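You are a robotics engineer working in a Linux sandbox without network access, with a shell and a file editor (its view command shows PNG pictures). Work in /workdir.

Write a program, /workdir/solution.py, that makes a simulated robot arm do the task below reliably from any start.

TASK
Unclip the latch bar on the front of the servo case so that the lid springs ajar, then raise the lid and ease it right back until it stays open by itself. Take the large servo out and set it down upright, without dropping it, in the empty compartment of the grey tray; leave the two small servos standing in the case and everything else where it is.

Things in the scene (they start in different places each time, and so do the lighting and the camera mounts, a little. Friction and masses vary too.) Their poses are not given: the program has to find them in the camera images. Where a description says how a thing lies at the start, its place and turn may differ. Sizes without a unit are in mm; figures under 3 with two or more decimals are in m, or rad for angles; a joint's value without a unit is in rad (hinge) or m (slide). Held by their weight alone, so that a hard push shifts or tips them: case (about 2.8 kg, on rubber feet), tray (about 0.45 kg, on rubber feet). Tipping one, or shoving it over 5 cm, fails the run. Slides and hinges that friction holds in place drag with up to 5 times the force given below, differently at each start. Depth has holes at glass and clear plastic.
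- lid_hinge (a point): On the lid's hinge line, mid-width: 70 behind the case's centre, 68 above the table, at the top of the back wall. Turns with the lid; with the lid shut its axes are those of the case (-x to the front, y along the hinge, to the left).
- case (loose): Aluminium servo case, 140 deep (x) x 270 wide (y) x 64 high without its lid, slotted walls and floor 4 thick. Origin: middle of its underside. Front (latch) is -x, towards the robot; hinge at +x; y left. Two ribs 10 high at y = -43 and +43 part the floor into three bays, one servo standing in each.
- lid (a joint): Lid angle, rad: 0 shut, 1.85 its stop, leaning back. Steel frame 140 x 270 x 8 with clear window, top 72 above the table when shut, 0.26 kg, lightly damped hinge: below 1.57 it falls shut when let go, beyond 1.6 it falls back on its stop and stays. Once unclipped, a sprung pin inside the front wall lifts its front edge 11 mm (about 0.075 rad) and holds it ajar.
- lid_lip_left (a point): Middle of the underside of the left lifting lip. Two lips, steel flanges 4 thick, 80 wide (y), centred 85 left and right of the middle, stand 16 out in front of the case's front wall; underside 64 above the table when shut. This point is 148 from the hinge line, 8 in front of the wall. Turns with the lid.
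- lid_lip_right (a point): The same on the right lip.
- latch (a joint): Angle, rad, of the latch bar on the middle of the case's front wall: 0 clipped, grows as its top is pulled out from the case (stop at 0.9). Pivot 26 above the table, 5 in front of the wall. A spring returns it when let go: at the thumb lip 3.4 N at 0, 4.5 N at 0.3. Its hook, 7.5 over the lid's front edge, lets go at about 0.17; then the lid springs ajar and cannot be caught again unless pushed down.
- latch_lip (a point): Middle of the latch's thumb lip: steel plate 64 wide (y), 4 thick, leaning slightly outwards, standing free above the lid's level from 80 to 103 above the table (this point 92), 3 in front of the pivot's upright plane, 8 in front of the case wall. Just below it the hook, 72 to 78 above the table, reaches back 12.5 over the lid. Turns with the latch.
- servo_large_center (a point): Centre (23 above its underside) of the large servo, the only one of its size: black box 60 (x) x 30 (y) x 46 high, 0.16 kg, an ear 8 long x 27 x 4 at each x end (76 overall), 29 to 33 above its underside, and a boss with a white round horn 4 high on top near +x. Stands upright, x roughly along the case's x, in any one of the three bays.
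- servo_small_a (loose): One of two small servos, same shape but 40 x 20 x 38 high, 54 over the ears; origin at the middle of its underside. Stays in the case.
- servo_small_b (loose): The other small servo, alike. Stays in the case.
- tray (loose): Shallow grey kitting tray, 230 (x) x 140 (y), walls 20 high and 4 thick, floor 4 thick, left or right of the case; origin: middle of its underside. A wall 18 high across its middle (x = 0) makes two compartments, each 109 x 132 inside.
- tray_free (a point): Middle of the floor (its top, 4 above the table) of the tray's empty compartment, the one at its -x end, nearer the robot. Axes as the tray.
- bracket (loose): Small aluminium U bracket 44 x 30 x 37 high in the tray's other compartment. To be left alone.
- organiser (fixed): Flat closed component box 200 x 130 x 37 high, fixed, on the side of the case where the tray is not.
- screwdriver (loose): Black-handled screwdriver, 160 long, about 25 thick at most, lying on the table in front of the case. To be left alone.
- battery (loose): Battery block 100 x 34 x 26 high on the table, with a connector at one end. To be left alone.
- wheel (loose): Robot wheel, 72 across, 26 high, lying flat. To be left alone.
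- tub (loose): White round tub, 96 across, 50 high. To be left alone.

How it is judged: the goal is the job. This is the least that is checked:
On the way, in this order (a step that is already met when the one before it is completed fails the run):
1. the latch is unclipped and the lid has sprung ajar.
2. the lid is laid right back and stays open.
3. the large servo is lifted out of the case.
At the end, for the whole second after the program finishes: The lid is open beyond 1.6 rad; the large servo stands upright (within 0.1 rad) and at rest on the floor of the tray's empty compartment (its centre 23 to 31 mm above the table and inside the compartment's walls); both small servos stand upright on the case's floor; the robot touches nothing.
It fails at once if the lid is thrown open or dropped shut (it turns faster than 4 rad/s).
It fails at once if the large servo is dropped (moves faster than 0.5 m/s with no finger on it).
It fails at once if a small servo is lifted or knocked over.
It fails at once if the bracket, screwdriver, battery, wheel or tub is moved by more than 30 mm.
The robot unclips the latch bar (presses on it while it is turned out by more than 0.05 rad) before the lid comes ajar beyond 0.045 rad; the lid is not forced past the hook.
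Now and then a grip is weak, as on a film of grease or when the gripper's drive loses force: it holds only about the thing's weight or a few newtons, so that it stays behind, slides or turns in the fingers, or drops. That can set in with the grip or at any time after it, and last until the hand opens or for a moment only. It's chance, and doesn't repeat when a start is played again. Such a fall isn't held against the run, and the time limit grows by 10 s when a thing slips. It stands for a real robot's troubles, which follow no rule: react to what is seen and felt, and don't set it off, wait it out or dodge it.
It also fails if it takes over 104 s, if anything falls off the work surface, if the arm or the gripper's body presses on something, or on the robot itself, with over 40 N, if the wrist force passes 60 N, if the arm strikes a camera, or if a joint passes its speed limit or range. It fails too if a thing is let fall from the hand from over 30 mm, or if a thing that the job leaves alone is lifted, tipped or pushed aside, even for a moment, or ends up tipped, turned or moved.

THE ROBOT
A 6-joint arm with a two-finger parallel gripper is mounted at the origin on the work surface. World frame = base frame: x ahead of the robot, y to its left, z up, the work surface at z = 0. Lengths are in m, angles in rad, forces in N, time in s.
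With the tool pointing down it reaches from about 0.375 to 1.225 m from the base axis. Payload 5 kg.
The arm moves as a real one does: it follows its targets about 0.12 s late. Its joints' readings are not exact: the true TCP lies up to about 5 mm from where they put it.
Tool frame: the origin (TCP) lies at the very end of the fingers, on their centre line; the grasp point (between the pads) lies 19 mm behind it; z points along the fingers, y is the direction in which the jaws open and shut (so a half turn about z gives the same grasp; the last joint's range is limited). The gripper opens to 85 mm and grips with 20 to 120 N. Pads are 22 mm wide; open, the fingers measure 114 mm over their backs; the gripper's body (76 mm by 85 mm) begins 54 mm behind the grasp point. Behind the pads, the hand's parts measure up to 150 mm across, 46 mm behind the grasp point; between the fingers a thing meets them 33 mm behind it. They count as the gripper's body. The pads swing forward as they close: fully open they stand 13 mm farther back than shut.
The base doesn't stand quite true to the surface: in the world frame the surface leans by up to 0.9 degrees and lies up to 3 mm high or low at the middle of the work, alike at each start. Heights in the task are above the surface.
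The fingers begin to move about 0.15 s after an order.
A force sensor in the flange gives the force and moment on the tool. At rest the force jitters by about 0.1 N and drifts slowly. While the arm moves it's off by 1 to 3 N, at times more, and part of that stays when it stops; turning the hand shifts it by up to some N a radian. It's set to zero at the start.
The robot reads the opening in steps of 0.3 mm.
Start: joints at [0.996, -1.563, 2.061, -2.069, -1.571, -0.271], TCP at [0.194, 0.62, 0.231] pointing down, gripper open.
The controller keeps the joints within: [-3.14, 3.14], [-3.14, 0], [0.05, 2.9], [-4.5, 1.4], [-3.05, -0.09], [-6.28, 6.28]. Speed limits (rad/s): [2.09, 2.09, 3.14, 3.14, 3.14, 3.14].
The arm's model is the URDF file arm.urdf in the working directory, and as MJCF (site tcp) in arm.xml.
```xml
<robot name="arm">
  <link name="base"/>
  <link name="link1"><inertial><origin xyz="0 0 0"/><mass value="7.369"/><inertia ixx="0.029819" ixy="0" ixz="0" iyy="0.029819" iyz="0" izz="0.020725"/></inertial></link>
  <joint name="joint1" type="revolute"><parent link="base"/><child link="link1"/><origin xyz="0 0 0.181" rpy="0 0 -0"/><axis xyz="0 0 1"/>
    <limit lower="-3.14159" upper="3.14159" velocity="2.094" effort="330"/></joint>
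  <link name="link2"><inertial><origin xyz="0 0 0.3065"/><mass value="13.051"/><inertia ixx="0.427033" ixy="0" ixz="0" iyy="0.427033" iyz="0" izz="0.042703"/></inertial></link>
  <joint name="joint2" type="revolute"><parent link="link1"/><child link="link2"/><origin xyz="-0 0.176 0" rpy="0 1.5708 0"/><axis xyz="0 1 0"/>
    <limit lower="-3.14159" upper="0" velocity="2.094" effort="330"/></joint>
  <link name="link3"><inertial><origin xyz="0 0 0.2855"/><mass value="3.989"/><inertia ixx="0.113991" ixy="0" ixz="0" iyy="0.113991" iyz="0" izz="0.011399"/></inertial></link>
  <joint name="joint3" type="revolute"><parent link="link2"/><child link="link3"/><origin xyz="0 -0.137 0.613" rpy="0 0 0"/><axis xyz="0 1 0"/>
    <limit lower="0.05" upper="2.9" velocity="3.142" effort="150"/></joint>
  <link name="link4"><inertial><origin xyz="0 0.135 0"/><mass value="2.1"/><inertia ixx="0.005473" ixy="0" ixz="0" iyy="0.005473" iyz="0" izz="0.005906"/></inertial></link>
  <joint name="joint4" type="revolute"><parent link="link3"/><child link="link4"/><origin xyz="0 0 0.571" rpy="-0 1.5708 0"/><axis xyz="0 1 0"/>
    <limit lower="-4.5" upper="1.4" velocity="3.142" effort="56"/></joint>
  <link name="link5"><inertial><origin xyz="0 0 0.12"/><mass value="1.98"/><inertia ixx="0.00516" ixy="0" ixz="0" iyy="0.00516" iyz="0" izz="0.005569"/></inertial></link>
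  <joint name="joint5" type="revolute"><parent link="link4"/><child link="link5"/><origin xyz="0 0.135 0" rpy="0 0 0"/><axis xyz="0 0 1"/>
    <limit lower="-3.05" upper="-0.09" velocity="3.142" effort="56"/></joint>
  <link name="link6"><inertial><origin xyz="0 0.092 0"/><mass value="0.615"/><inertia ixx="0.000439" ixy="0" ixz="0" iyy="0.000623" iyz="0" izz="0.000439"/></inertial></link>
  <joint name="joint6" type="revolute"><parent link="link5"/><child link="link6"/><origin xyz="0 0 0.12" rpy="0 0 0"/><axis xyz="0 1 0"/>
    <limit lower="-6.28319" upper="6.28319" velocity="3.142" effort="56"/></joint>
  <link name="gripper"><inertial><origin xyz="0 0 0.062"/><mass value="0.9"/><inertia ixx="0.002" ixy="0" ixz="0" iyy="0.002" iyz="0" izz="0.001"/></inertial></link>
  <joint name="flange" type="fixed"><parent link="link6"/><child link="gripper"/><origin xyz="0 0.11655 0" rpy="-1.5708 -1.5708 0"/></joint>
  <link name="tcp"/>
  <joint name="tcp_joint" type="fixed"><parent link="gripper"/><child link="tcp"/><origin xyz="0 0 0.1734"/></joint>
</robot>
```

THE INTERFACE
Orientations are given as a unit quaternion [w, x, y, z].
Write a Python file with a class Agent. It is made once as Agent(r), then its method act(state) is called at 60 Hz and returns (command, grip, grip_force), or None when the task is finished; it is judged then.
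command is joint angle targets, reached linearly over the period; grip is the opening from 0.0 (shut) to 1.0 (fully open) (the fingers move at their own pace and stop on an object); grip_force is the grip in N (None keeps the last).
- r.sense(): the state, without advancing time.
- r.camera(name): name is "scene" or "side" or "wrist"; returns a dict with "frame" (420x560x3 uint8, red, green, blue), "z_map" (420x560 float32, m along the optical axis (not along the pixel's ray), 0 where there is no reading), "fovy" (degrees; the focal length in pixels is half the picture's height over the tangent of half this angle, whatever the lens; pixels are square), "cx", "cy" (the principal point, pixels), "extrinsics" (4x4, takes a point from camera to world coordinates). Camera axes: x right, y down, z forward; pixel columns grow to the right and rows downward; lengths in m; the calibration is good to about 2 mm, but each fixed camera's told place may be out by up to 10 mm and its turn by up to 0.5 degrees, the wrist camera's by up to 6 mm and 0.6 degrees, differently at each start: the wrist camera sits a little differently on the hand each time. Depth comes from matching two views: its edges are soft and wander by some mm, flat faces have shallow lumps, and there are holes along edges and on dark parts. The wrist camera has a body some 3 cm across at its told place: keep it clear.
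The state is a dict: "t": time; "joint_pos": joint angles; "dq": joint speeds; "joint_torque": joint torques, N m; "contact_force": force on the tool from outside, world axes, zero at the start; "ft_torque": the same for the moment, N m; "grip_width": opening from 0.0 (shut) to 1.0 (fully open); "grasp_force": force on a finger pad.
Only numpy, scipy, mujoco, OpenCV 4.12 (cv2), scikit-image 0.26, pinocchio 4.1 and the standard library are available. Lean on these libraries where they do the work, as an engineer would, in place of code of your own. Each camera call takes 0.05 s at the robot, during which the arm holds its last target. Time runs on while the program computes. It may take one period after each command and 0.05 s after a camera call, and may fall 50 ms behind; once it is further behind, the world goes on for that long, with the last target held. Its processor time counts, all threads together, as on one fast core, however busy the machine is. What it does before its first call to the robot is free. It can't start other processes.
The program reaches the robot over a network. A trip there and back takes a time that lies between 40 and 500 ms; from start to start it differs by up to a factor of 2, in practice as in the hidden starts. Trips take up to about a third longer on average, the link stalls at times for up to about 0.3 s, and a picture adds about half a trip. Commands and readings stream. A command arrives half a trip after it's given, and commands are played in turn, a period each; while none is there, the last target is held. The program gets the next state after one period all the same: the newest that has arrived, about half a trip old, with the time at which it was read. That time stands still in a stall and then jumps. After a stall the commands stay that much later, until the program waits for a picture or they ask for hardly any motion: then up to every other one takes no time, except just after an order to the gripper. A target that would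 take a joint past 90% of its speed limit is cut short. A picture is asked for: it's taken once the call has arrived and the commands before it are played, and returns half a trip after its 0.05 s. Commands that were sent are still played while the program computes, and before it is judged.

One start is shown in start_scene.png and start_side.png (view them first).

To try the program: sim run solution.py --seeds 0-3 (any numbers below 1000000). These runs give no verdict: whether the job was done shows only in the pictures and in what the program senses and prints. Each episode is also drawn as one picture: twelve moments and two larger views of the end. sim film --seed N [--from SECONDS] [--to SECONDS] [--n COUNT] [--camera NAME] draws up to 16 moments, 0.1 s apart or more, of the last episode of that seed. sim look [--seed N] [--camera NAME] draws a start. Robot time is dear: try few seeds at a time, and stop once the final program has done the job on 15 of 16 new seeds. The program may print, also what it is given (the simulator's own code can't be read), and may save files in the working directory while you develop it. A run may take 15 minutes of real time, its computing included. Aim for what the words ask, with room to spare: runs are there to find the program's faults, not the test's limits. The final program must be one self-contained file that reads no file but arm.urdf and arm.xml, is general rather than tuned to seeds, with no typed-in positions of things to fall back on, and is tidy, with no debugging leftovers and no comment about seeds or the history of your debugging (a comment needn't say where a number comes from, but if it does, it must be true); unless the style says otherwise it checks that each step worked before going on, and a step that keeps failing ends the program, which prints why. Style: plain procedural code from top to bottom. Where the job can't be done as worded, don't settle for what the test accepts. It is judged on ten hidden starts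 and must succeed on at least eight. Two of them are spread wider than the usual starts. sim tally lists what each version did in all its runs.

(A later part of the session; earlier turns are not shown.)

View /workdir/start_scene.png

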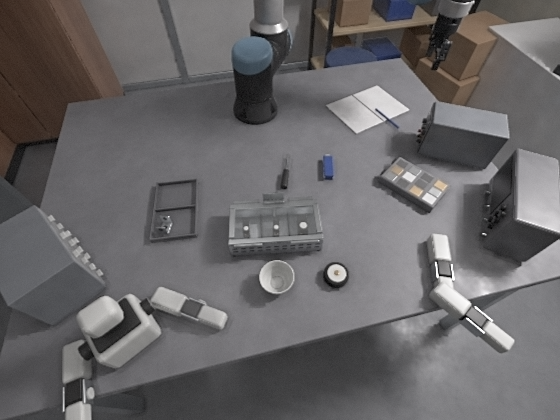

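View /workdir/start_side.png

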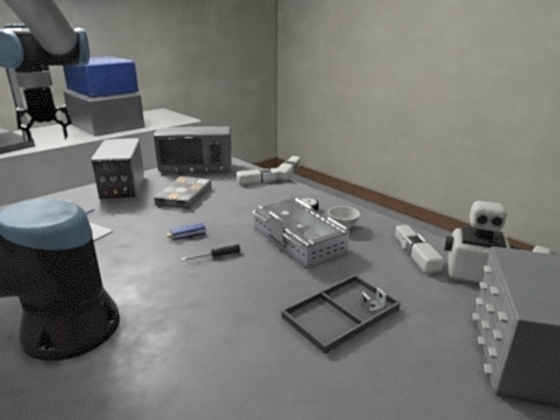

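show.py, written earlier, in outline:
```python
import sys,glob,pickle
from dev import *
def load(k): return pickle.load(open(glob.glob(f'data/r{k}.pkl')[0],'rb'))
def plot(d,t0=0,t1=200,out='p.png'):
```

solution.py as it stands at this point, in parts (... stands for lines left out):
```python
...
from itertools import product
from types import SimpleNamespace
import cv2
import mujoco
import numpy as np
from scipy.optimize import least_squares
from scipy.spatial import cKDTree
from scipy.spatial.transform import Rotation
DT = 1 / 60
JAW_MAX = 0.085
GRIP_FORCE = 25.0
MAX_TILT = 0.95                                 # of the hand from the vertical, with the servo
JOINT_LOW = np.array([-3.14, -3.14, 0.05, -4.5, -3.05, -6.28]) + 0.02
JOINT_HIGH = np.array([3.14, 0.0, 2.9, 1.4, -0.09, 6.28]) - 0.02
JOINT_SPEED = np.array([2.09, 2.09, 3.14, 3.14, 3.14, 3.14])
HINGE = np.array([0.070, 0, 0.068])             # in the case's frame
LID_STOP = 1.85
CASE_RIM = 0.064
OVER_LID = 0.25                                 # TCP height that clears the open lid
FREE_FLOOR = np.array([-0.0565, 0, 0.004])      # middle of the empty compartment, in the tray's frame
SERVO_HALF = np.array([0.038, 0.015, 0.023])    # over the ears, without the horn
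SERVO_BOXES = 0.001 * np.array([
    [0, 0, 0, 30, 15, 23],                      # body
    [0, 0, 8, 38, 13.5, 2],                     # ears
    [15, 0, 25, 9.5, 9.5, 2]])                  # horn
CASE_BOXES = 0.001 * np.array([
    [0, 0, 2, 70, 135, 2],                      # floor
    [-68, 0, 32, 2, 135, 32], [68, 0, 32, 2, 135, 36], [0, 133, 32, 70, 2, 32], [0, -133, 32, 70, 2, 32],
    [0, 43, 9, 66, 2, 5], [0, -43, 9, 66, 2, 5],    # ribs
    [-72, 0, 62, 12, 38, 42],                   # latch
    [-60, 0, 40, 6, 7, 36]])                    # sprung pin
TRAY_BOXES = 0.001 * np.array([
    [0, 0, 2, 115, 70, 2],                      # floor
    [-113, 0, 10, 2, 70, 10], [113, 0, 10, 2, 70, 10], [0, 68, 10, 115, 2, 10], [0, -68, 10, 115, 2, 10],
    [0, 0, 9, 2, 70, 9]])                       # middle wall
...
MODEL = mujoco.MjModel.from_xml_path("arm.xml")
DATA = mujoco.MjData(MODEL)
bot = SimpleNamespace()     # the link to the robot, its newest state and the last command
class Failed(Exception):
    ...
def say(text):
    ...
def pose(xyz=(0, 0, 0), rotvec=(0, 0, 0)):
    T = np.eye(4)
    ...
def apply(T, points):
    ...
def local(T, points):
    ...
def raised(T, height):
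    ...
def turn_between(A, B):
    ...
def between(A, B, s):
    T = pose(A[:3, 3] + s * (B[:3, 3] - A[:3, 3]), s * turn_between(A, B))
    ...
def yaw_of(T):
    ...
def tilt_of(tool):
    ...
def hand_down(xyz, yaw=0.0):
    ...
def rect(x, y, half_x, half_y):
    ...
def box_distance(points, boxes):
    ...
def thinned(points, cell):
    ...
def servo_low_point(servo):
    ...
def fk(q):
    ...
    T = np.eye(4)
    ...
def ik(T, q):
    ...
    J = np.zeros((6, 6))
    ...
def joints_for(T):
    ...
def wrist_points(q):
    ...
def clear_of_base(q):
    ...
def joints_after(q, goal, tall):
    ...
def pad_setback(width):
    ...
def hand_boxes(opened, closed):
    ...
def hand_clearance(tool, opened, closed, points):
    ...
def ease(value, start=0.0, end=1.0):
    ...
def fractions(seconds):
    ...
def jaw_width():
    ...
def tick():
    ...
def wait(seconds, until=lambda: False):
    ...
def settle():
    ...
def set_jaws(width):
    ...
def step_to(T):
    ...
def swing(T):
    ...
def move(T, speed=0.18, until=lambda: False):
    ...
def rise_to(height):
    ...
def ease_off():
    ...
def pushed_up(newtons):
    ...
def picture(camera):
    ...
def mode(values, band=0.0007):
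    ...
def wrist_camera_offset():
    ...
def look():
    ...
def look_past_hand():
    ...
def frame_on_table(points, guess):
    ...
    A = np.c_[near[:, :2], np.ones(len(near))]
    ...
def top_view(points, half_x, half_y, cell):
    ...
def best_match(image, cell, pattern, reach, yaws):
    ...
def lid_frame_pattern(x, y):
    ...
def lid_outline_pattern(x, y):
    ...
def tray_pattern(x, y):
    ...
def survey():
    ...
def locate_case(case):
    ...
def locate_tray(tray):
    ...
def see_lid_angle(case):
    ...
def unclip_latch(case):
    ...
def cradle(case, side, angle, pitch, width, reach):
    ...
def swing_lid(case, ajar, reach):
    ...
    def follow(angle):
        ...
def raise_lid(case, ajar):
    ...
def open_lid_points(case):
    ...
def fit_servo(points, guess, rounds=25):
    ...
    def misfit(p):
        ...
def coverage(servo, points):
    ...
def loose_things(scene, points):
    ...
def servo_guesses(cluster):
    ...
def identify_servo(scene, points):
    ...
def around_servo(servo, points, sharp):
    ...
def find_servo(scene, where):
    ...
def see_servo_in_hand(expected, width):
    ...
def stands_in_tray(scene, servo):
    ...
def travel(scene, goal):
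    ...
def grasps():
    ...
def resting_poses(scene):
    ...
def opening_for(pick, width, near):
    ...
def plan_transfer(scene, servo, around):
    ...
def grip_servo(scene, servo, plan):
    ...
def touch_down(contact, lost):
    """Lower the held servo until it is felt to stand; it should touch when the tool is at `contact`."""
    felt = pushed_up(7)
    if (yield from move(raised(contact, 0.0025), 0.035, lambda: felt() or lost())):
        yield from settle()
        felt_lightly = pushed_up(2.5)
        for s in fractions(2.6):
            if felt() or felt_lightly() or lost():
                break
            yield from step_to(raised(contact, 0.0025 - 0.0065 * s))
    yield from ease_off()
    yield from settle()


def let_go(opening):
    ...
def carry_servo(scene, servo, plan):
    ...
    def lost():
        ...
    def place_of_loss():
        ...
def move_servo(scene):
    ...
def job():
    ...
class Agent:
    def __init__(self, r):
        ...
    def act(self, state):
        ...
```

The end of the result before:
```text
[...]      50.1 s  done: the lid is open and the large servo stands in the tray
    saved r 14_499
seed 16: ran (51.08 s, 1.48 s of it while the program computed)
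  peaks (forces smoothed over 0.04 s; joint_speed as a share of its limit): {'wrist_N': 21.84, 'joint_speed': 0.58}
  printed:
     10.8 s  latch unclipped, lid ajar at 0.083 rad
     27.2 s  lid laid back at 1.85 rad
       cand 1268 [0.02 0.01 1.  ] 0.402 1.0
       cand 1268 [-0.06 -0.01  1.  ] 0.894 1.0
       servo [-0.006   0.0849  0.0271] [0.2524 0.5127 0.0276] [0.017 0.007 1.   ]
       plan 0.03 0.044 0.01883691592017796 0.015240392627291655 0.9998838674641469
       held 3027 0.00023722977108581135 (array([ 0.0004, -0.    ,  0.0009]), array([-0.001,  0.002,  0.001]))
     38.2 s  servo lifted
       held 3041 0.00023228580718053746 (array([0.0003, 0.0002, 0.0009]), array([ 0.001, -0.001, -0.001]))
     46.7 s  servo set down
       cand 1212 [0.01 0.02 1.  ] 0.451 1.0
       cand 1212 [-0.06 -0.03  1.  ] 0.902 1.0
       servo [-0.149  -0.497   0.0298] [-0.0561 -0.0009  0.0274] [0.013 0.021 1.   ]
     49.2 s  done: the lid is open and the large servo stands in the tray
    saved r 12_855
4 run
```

```bash
cd /workdir; python -c "
from show import *
plot(load('12_855'),5,50);plot(load('14_499'),5,50,'p2.png')"; ls -t pics | head -4;  sim film --seed 11 --from 11 --to 26 --n 12 --camera side
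```

View /workdir/p.png

View /workdir/p2.png

```text
film_31_16.png
film_31_11.png
film_31_6.png
film_31_4.png
picture: /workdir/pics/part_1_11.png
```

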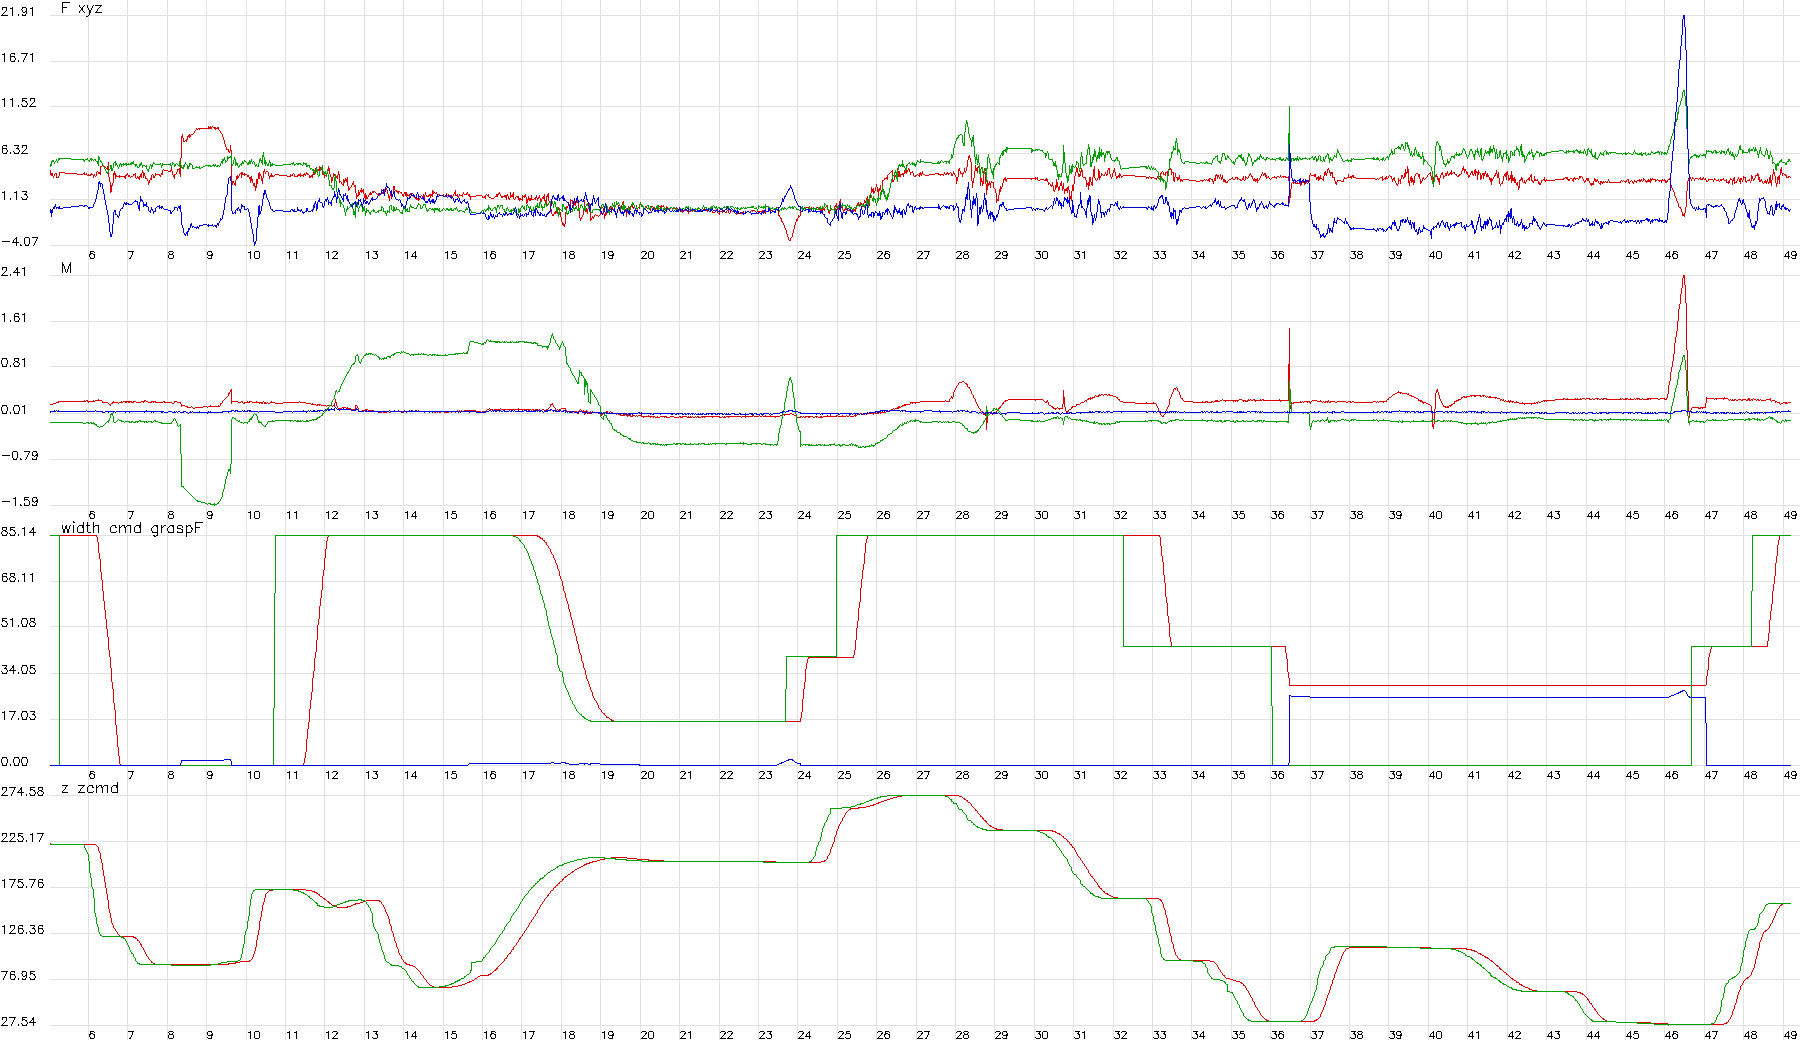

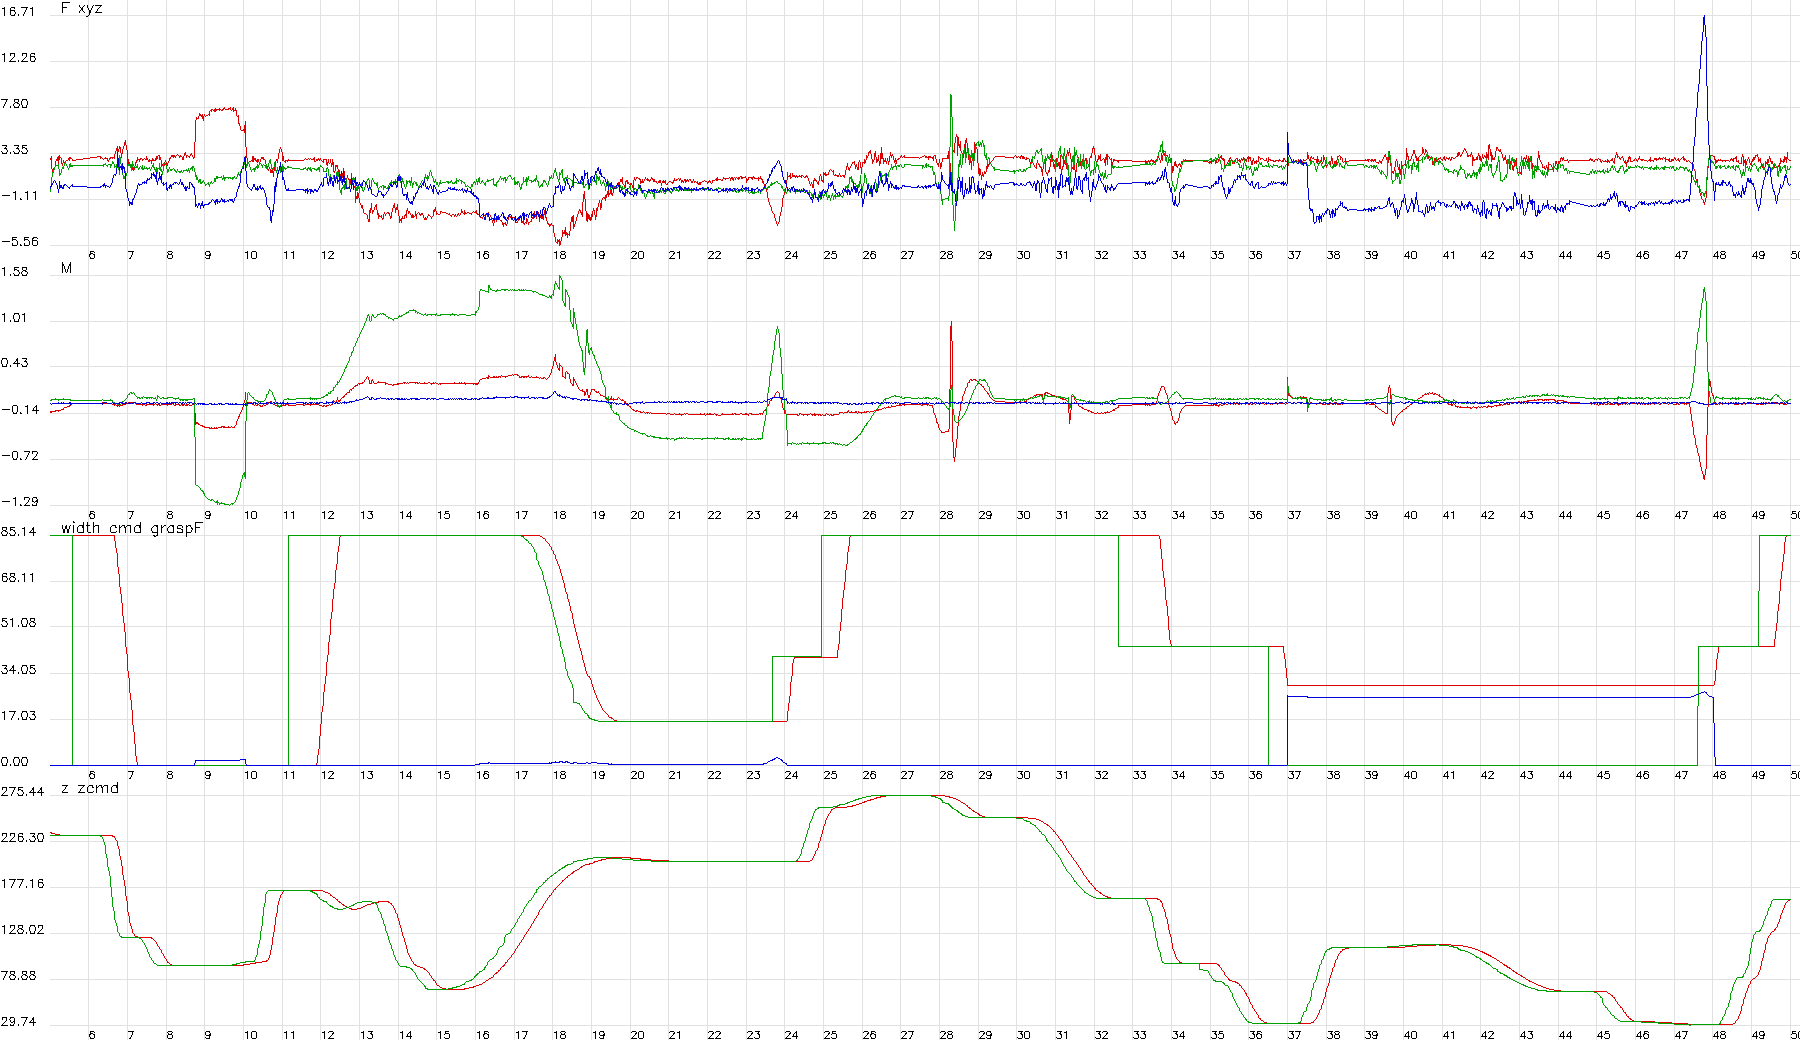

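```bash
cd /workdir; python - <<'E'
s=open('solution.py').read()
s=s.replace("raised(contact, 0.0025), 0.035","raised(contact, 0.002), 0.035").replace("fractions(2.6):\n            if felt()","fractions(3.4):\n            if felt()").replace("0.0025 - 0.0065 * s","0.002 - 0.006 * s")
open('solution.py','w').write(s)
E
cat > drop.py <<'E'

_B=Agent; _carry=carry_servo; DR=SimpleNamespace(goal=None,n=0)
def carry_servo(scene,servo,plan):
    if DR.goal is None: DR.goal=plan.rest[:2,3]; DR.d=np.linalg.norm(servo[:2,3]-DR.goal)
    return (yield from _carry(scene,servo,plan))
class Agent(_B):
    def act(s,st):
        c=super().act(st)
        if c is not None and DR.goal is not None:
            if not hasattr(DR,'f'): DR.f=np.random.default_rng(int(s.R.shots[1]['z_map'].sum())).uniform(LO,HI); print('drop at',DR.f)
            if DR.n<12 and (DR.n or np.linalg.norm(fk(c[0])[:2,3]-DR.goal)<(1-DR.f)*DR.d):
                DR.n+=1; return c[0],.40,c[2]
        return c
E
(cat solution.py rec.py drop.py; echo "LO,HI=0.3,0.9") > try.py; sim run try.py --seeds 20-23 | grep -v drawn; ls -t pics | head -4
```

```text
seed 20: ran (103.59 s, 2.75 s of it while the program computed)
  peaks (forces smoothed over 0.04 s; joint_speed as a share of its limit): {'wrist_N': 10.15, 'joint_speed': 0.58}
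  printed:
     11.4 s  latch unclipped, lid ajar at 0.092 rad
     27.2 s  lid laid back at 1.86 rad
       cand 1145 [0.02 0.01 1.  ] 0.437 1.0
       cand 1145 [-0.06  0.01  1.  ] 0.954 1.0
       servo [0.002  0.0008 0.0278] [-0.0379 -0.4833  0.0272] [0.018 0.009 1.   ]
       plan 0.03 0.044 0.020152381090931936 0.02147960881983715 0.9997693220717367
    drop at 0.814501762533498
       held 2526 0.00027969713690700025 (array([ 0.001 , -0.0004,  0.0004]), array([ 0.006,  0.001, -0.01 ]))
     38.6 s  servo lifted
     42.5 s  the servo has slipped out of the hand
       cand 1492 [ 0.02 -0.    1.  ] 1.087 1.0
       cand 1492 [-0.02  0.    1.  ] 1.087 1.0
       cand 1492 [0.02 1.   0.01] 0.382 1.0
       cand 1492 [-0.02  1.   -0.01] 0.329 1.0
       cand 1492 [ 0.02 -1.   -0.01] 0.329 1.0
       cand 1492 [-0.02 -1.    0.01] 0.382 1.0
       cand 1492 [ 0.02  0.   -1.  ] 1.087 1.0
       cand 1492 [-0.02 -0.   -1.  ] 1.087 1.0
       servo [-0.1444  0.4499  0.0243] [-0.0509 -0.0112  0.0203] [ 0.024 -1.    -0.006]
       plan 0.05 0.064 0.02506183573765855 0.02147960881983715 0.02128799427131586
       held 4485 0.00018302224739786234 (array([ 0.0096, -0.0023, -0.007 ]), array([-0.001, -0.   , -0.015]))
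     51.2 s  servo lifted
       held 4543 0.00017203920935093678 (array([ 0.0095, -0.0022, -0.007 ]), array([-0.001, -0.002,  0.004]))
     55.8 s  servo set down
       cand 1472 [-0.01 -0.02  1.  ] 1.162 1.0
       cand 1472 [0.01 0.02 1.  ] 1.163 1.0
       cand 1472 [-0.    1.    0.01] 0.336 1.0
       cand 1472 [ 0.01  1.   -0.02] 0.402 1.0
       cand 1472 [-0.01 -1.   -0.01] 0.403 1.0
       cand 1472 [ 0.   -1.    0.01] 0.327 1.0
       cand 1472 [-0.01  0.02 -1.  ] 1.165 1.0
       cand 1472 [ 0.01 -0.02 -1.  ] 1.165 1.0
       servo [-0.1504  0.4581  0.0245] [-0.0543 -0.0017  0.0204] [ 0.003 -1.     0.015]
       plan 0.05 0.064 0.015147731423489234 0.02147960881983715 0.02128799427131586
       held 4561 0.0001712603106766593 (array([ 0.0092, -0.0019, -0.007 ]), array([-0.   , -0.001,  0.001]))
     66.4 s  servo lifted
       held 4453 0.00018182005338886412 (array([ 0.0092, -0.0012, -0.007 ]), array([0.002, 0.001, 0.002]))
     69.6 s  servo set down
       cand 1546 [-0.01 -0.03  1.  ] 1.179 1.0
       cand 1546 [0.01 0.03 1.  ] 1.18 1.0
       cand 1546 [-0.    1.    0.02] 0.344 1.0
       cand 1546 [ 0.    1.   -0.02] 0.433 1.0
       cand 1546 [-0.   -1.   -0.02] 0.433 1.0
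       cand 1546 [ 0.   -1.    0.02] 0.337 1.0
       cand 1546 [-0.01  0.03 -1.  ] 1.184 1.0
       cand 1546 [ 0.01 -0.03 -1.  ] 1.184 1.0
       servo [-0.1511  0.4584  0.0245] [-0.055  -0.0012  0.0204] [ 0.004 -1.     0.02 ]
       plan 0.05 0.064 0.020444351143922044 0.02147960881983715 0.02128799427131586
       held 4438 0.0001778130627540873 (array([ 0.0091, -0.0019, -0.007 ]), array([ 0.001, -0.003,  0.002]))
     80.5 s  servo lifted
       held 4384 0.00018387295261233276 (array([ 0.0092, -0.0021, -0.0071]), array([-0.  ,  0.  , -0.01]))
     84.1 s  servo set down
       cand 1509 [-0.01 -0.01  1.  ] 1.258 1.0
       cand 1509 [0.   0.01 1.  ] 1.254 1.0
       cand 1509 [-0.    1.    0.02] 0.336 1.0
       cand 1509 [ 0.    1.   -0.02] 0.402 1.0
       cand 1509 [-0.   -1.   -0.02] 0.402 1.0
       cand 1509 [ 0.   -1.    0.02] 0.324 1.0
       cand 1509 [-0.    0.02 -1.  ] 1.261 1.0
       cand 1509 [ 0.   -0.02 -1.  ] 1.261 1.0
       servo [-0.1511  0.4598  0.0245] [-0.0545  0.0001  0.0203] [ 0.004 -1.     0.016]
       plan 0.05 0.064 0.016232330289496937 0.02147960881983715 0.02128799427131586
       held 4584 0.0001635180432526948 (array([ 0.0092, -0.0011, -0.007 ]), array([ 0.001, -0.001, -0.014]))
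     94.7 s  servo lifted
       held 4557 0.00016971747708321666 (array([ 0.009 , -0.0011, -0.007 ]), array([0.001, 0.   , 0.003]))
     98.0 s  servo set down
       cand 1502 [-0.   -0.02  1.  ] 1.235 1.0
       cand 1502 [0.   0.02 1.  ] 1.235 1.0
       cand 1502 [-0.    1.    0.02] 0.353 1.0
       cand 1502 [ 0.    1.   -0.02] 0.438 1.0
       cand 1502 [-0.   -1.   -0.02] 0.438 1.0
       cand 1502 [ 0.   -1.    0.02] 0.348 1.0
       cand 1502 [-0.    0.02 -1.  ] 1.235 1.0
       cand 1502 [ 0.   -0.02 -1.  ] 1.235 1.0
       servo [-0.1517  0.4591  0.0245] [-0.0554 -0.0003  0.0204] [ 0.002 -1.     0.018]
    101.6 s  stopped: the servo is still not standing in the tray after five tries
    saved r 18_452
seed 21: ran (46.58 s, 1.75 s of it while the program computed)
  peaks (forces smoothed over 0.04 s; joint_speed as a share of its limit): {'wrist_N': 5.61, 'joint_speed': 0.58}
  printed:
     11.4 s  latch unclipped, lid ajar at 0.077 rad
     28.6 s  lid laid back at 1.85 rad
       cand 1892 [-0.08 -0.03  1.  ] 0.804 1.0
       cand 1892 [0.01 0.02 1.  ] 0.432 1.0
       servo [-0.0005 -0.0832  0.0268] [ 0.1378 -0.3667  0.029 ] [0.013 0.018 1.   ]
       plan 0.03 0.044 0.022004722865565363 0.01770171145858335 0.9998433287968671
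    drop at 0.40873193455214696
       held 2953 0.00022353287376506234 (array([ 0.0001, -0.0004,  0.001 ]), array([-0.008, -0.001, -0.038]))
     39.2 s  servo lifted
     41.7 s  the servo has slipped out of the hand
       cand 1648 [0.02 0.   1.  ] 1.188 1.0
       cand 1648 [-0.02 -0.    1.  ] 1.214 1.0
       cand 1648 [0.03 1.   0.  ] 0.647 0.96
       cand 1648 [-0.03  1.   -0.  ] 0.58 0.98
       cand 1648 [ 0.03 -1.   -0.  ] 0.599 0.96
       cand 1648 [-0.03 -1.    0.  ] 0.645 0.96
       cand 1648 [ 0.02 -0.   -1.  ] 1.217 1.0
       cand 1648 [-0.02  0.   -1.  ] 1.217 1.0
       servo [0.1438 0.1774 0.0103] [ 0.2722 -0.1009  0.0119] [-0.025  1.    -0.002]
     44.1 s  stopped: there is no room for the hand to take the servo where it lies
    saved r 15_644
seed 22: ran (58.83 s, 1.84 s of it while the program computed)
  peaks (forces smoothed over 0.04 s; joint_speed as a share of its limit): {'wrist_N': 7.05, 'joint_speed': 0.58}
  printed:
     11.6 s  latch unclipped, lid ajar at 0.083 rad
     26.6 s  lid laid back at 1.84 rad
       cand 1298 [ 0.01 -0.01  1.  ] 0.478 1.0
       cand 1298 [-0.07 -0.01  1.  ] 0.933 1.0
       servo [-0.0069  0.084   0.0276] [ 0.0329 -0.2703  0.0284] [ 0.013 -0.007  1.   ]
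       plan 0.03 0.044 0.014278689643687306 0.011134031496060634 0.9999380173116419
    drop at 0.7230877015176354
       held 2491 0.00026253551546275396 (array([-0.0002, -0.0002,  0.0065]), array([-0.008,  0.012, -0.009]))
     37.3 s  the servo is slipping: putting it back for a new grip
       cand 1131 [0.01 0.01 1.  ] 0.429 1.0
       cand 1131 [-0.07 -0.04  1.  ] 0.963 1.0
       servo [-0.0063  0.0831  0.0276] [ 0.0334 -0.2713  0.0283] [0.013 0.014 1.   ]
       plan 0.03 0.044 0.01897819674801055 0.011134031496060634 0.9999380173116419
       held 2598 0.0002552070301662725 (array([-0.0001, -0.0003,  0.0008]), array([ 0.007, -0.001, -0.01 ]))
     50.3 s  servo lifted
       held 957 0.0011745358860464504 (array([-0.0112, -0.0052, -0.0025]), array([ 0.407, -1.462,  0.075]))
     53.3 s  the servo has slipped out of the hand
       cand 1294 [-0.08 -0.04  1.  ] 0.95 1.0
       cand 1294 [0.01 0.02 1.  ] 0.411 1.0
       servo [-0.1217  0.3037  0.0278] [-0.0501 -0.0367  0.0277] [0.008 0.02  1.   ]
     56.8 s  done: the lid is open and the large servo stands in the tray
    saved r 16_18
seed 23: ran (69.79 s, 1.32 s of it while the program computed)
  peaks (forces smoothed over 0.04 s; joint_speed as a share of its limit): {'wrist_N': 9.79, 'joint_speed': 0.58}
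  printed:
     10.2 s  latch unclipped, lid ajar at 0.080 rad
     27.3 s  lid laid back at 1.86 rad
       cand 1829 [-0.08 -0.03  1.  ] 0.864 1.0
       cand 1829 [0.02 0.02 1.  ] 0.446 1.0
       servo [-0.008  -0.0841  0.0268] [0.0062 0.1883 0.0263] [0.021 0.019 1.   ]
       plan 0.03 0.044 0.028348502663137383 0.020120666130817505 0.9997975862261507
    drop at 0.32195002309813986
       held 3062 0.00021509601072792835 (array([ 0.0006, -0.0004,  0.001 ]), array([0.002, 0.   , 0.01 ]))
     36.7 s  servo lifted
     38.3 s  the servo has slipped out of the hand
       cand 1125 [-0.06  0.01  1.  ] 0.948 0.98
       cand 1125 [0.01 0.02 1.  ] 0.467 1.0
       servo [ 0.0083 -0.1552  0.023 ] [0.0204 0.1167 0.0224] [0.011 0.018 1.   ]
       plan 0.076 0.08399999999999999 0.020813598537562372 0.020120666130817505 0.9997975862261507
     47.2 s  the servo has slipped out of the hand
       cand 1164 [-0.09 -0.09  0.99] 0.999 0.93
       cand 1164 [0.02 0.02 1.  ] 0.446 0.91
       servo [-0.0148 -0.1525  0.0229] [-0.0027  0.1202  0.0223] [0.018 0.017 1.   ]
       plan 0.076 0.085 0.024639298244646217 0.020120666130817505 0.9997975862261507
       held 5336 0.00023082523694964083 (array([ 0.0003, -0.0007, -0.006 ]), array([-0.001, -0.003,  0.005]))
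     58.7 s  servo lifted
       held 5386 0.00023628075475020735 (array([ 0.0003, -0.0007, -0.006 ]), array([-0.001,  0.005,  0.001]))
     63.9 s  servo set down
       cand 1124 [-0.08  0.04  1.  ] 0.983 0.98
       cand 1124 [ 0.01 -0.01  1.  ] 0.459 1.0
       servo [-0.0643 -0.2729  0.0284] [-0.0557  0.0013  0.0274] [ 0.014 -0.008  1.   ]
     67.9 s  done: the lid is open and the large servo stands in the tray
    saved r 17_230
4 run
film_35_23.png
film_35_22.png
film_35_21.png
film_35_20.png
```

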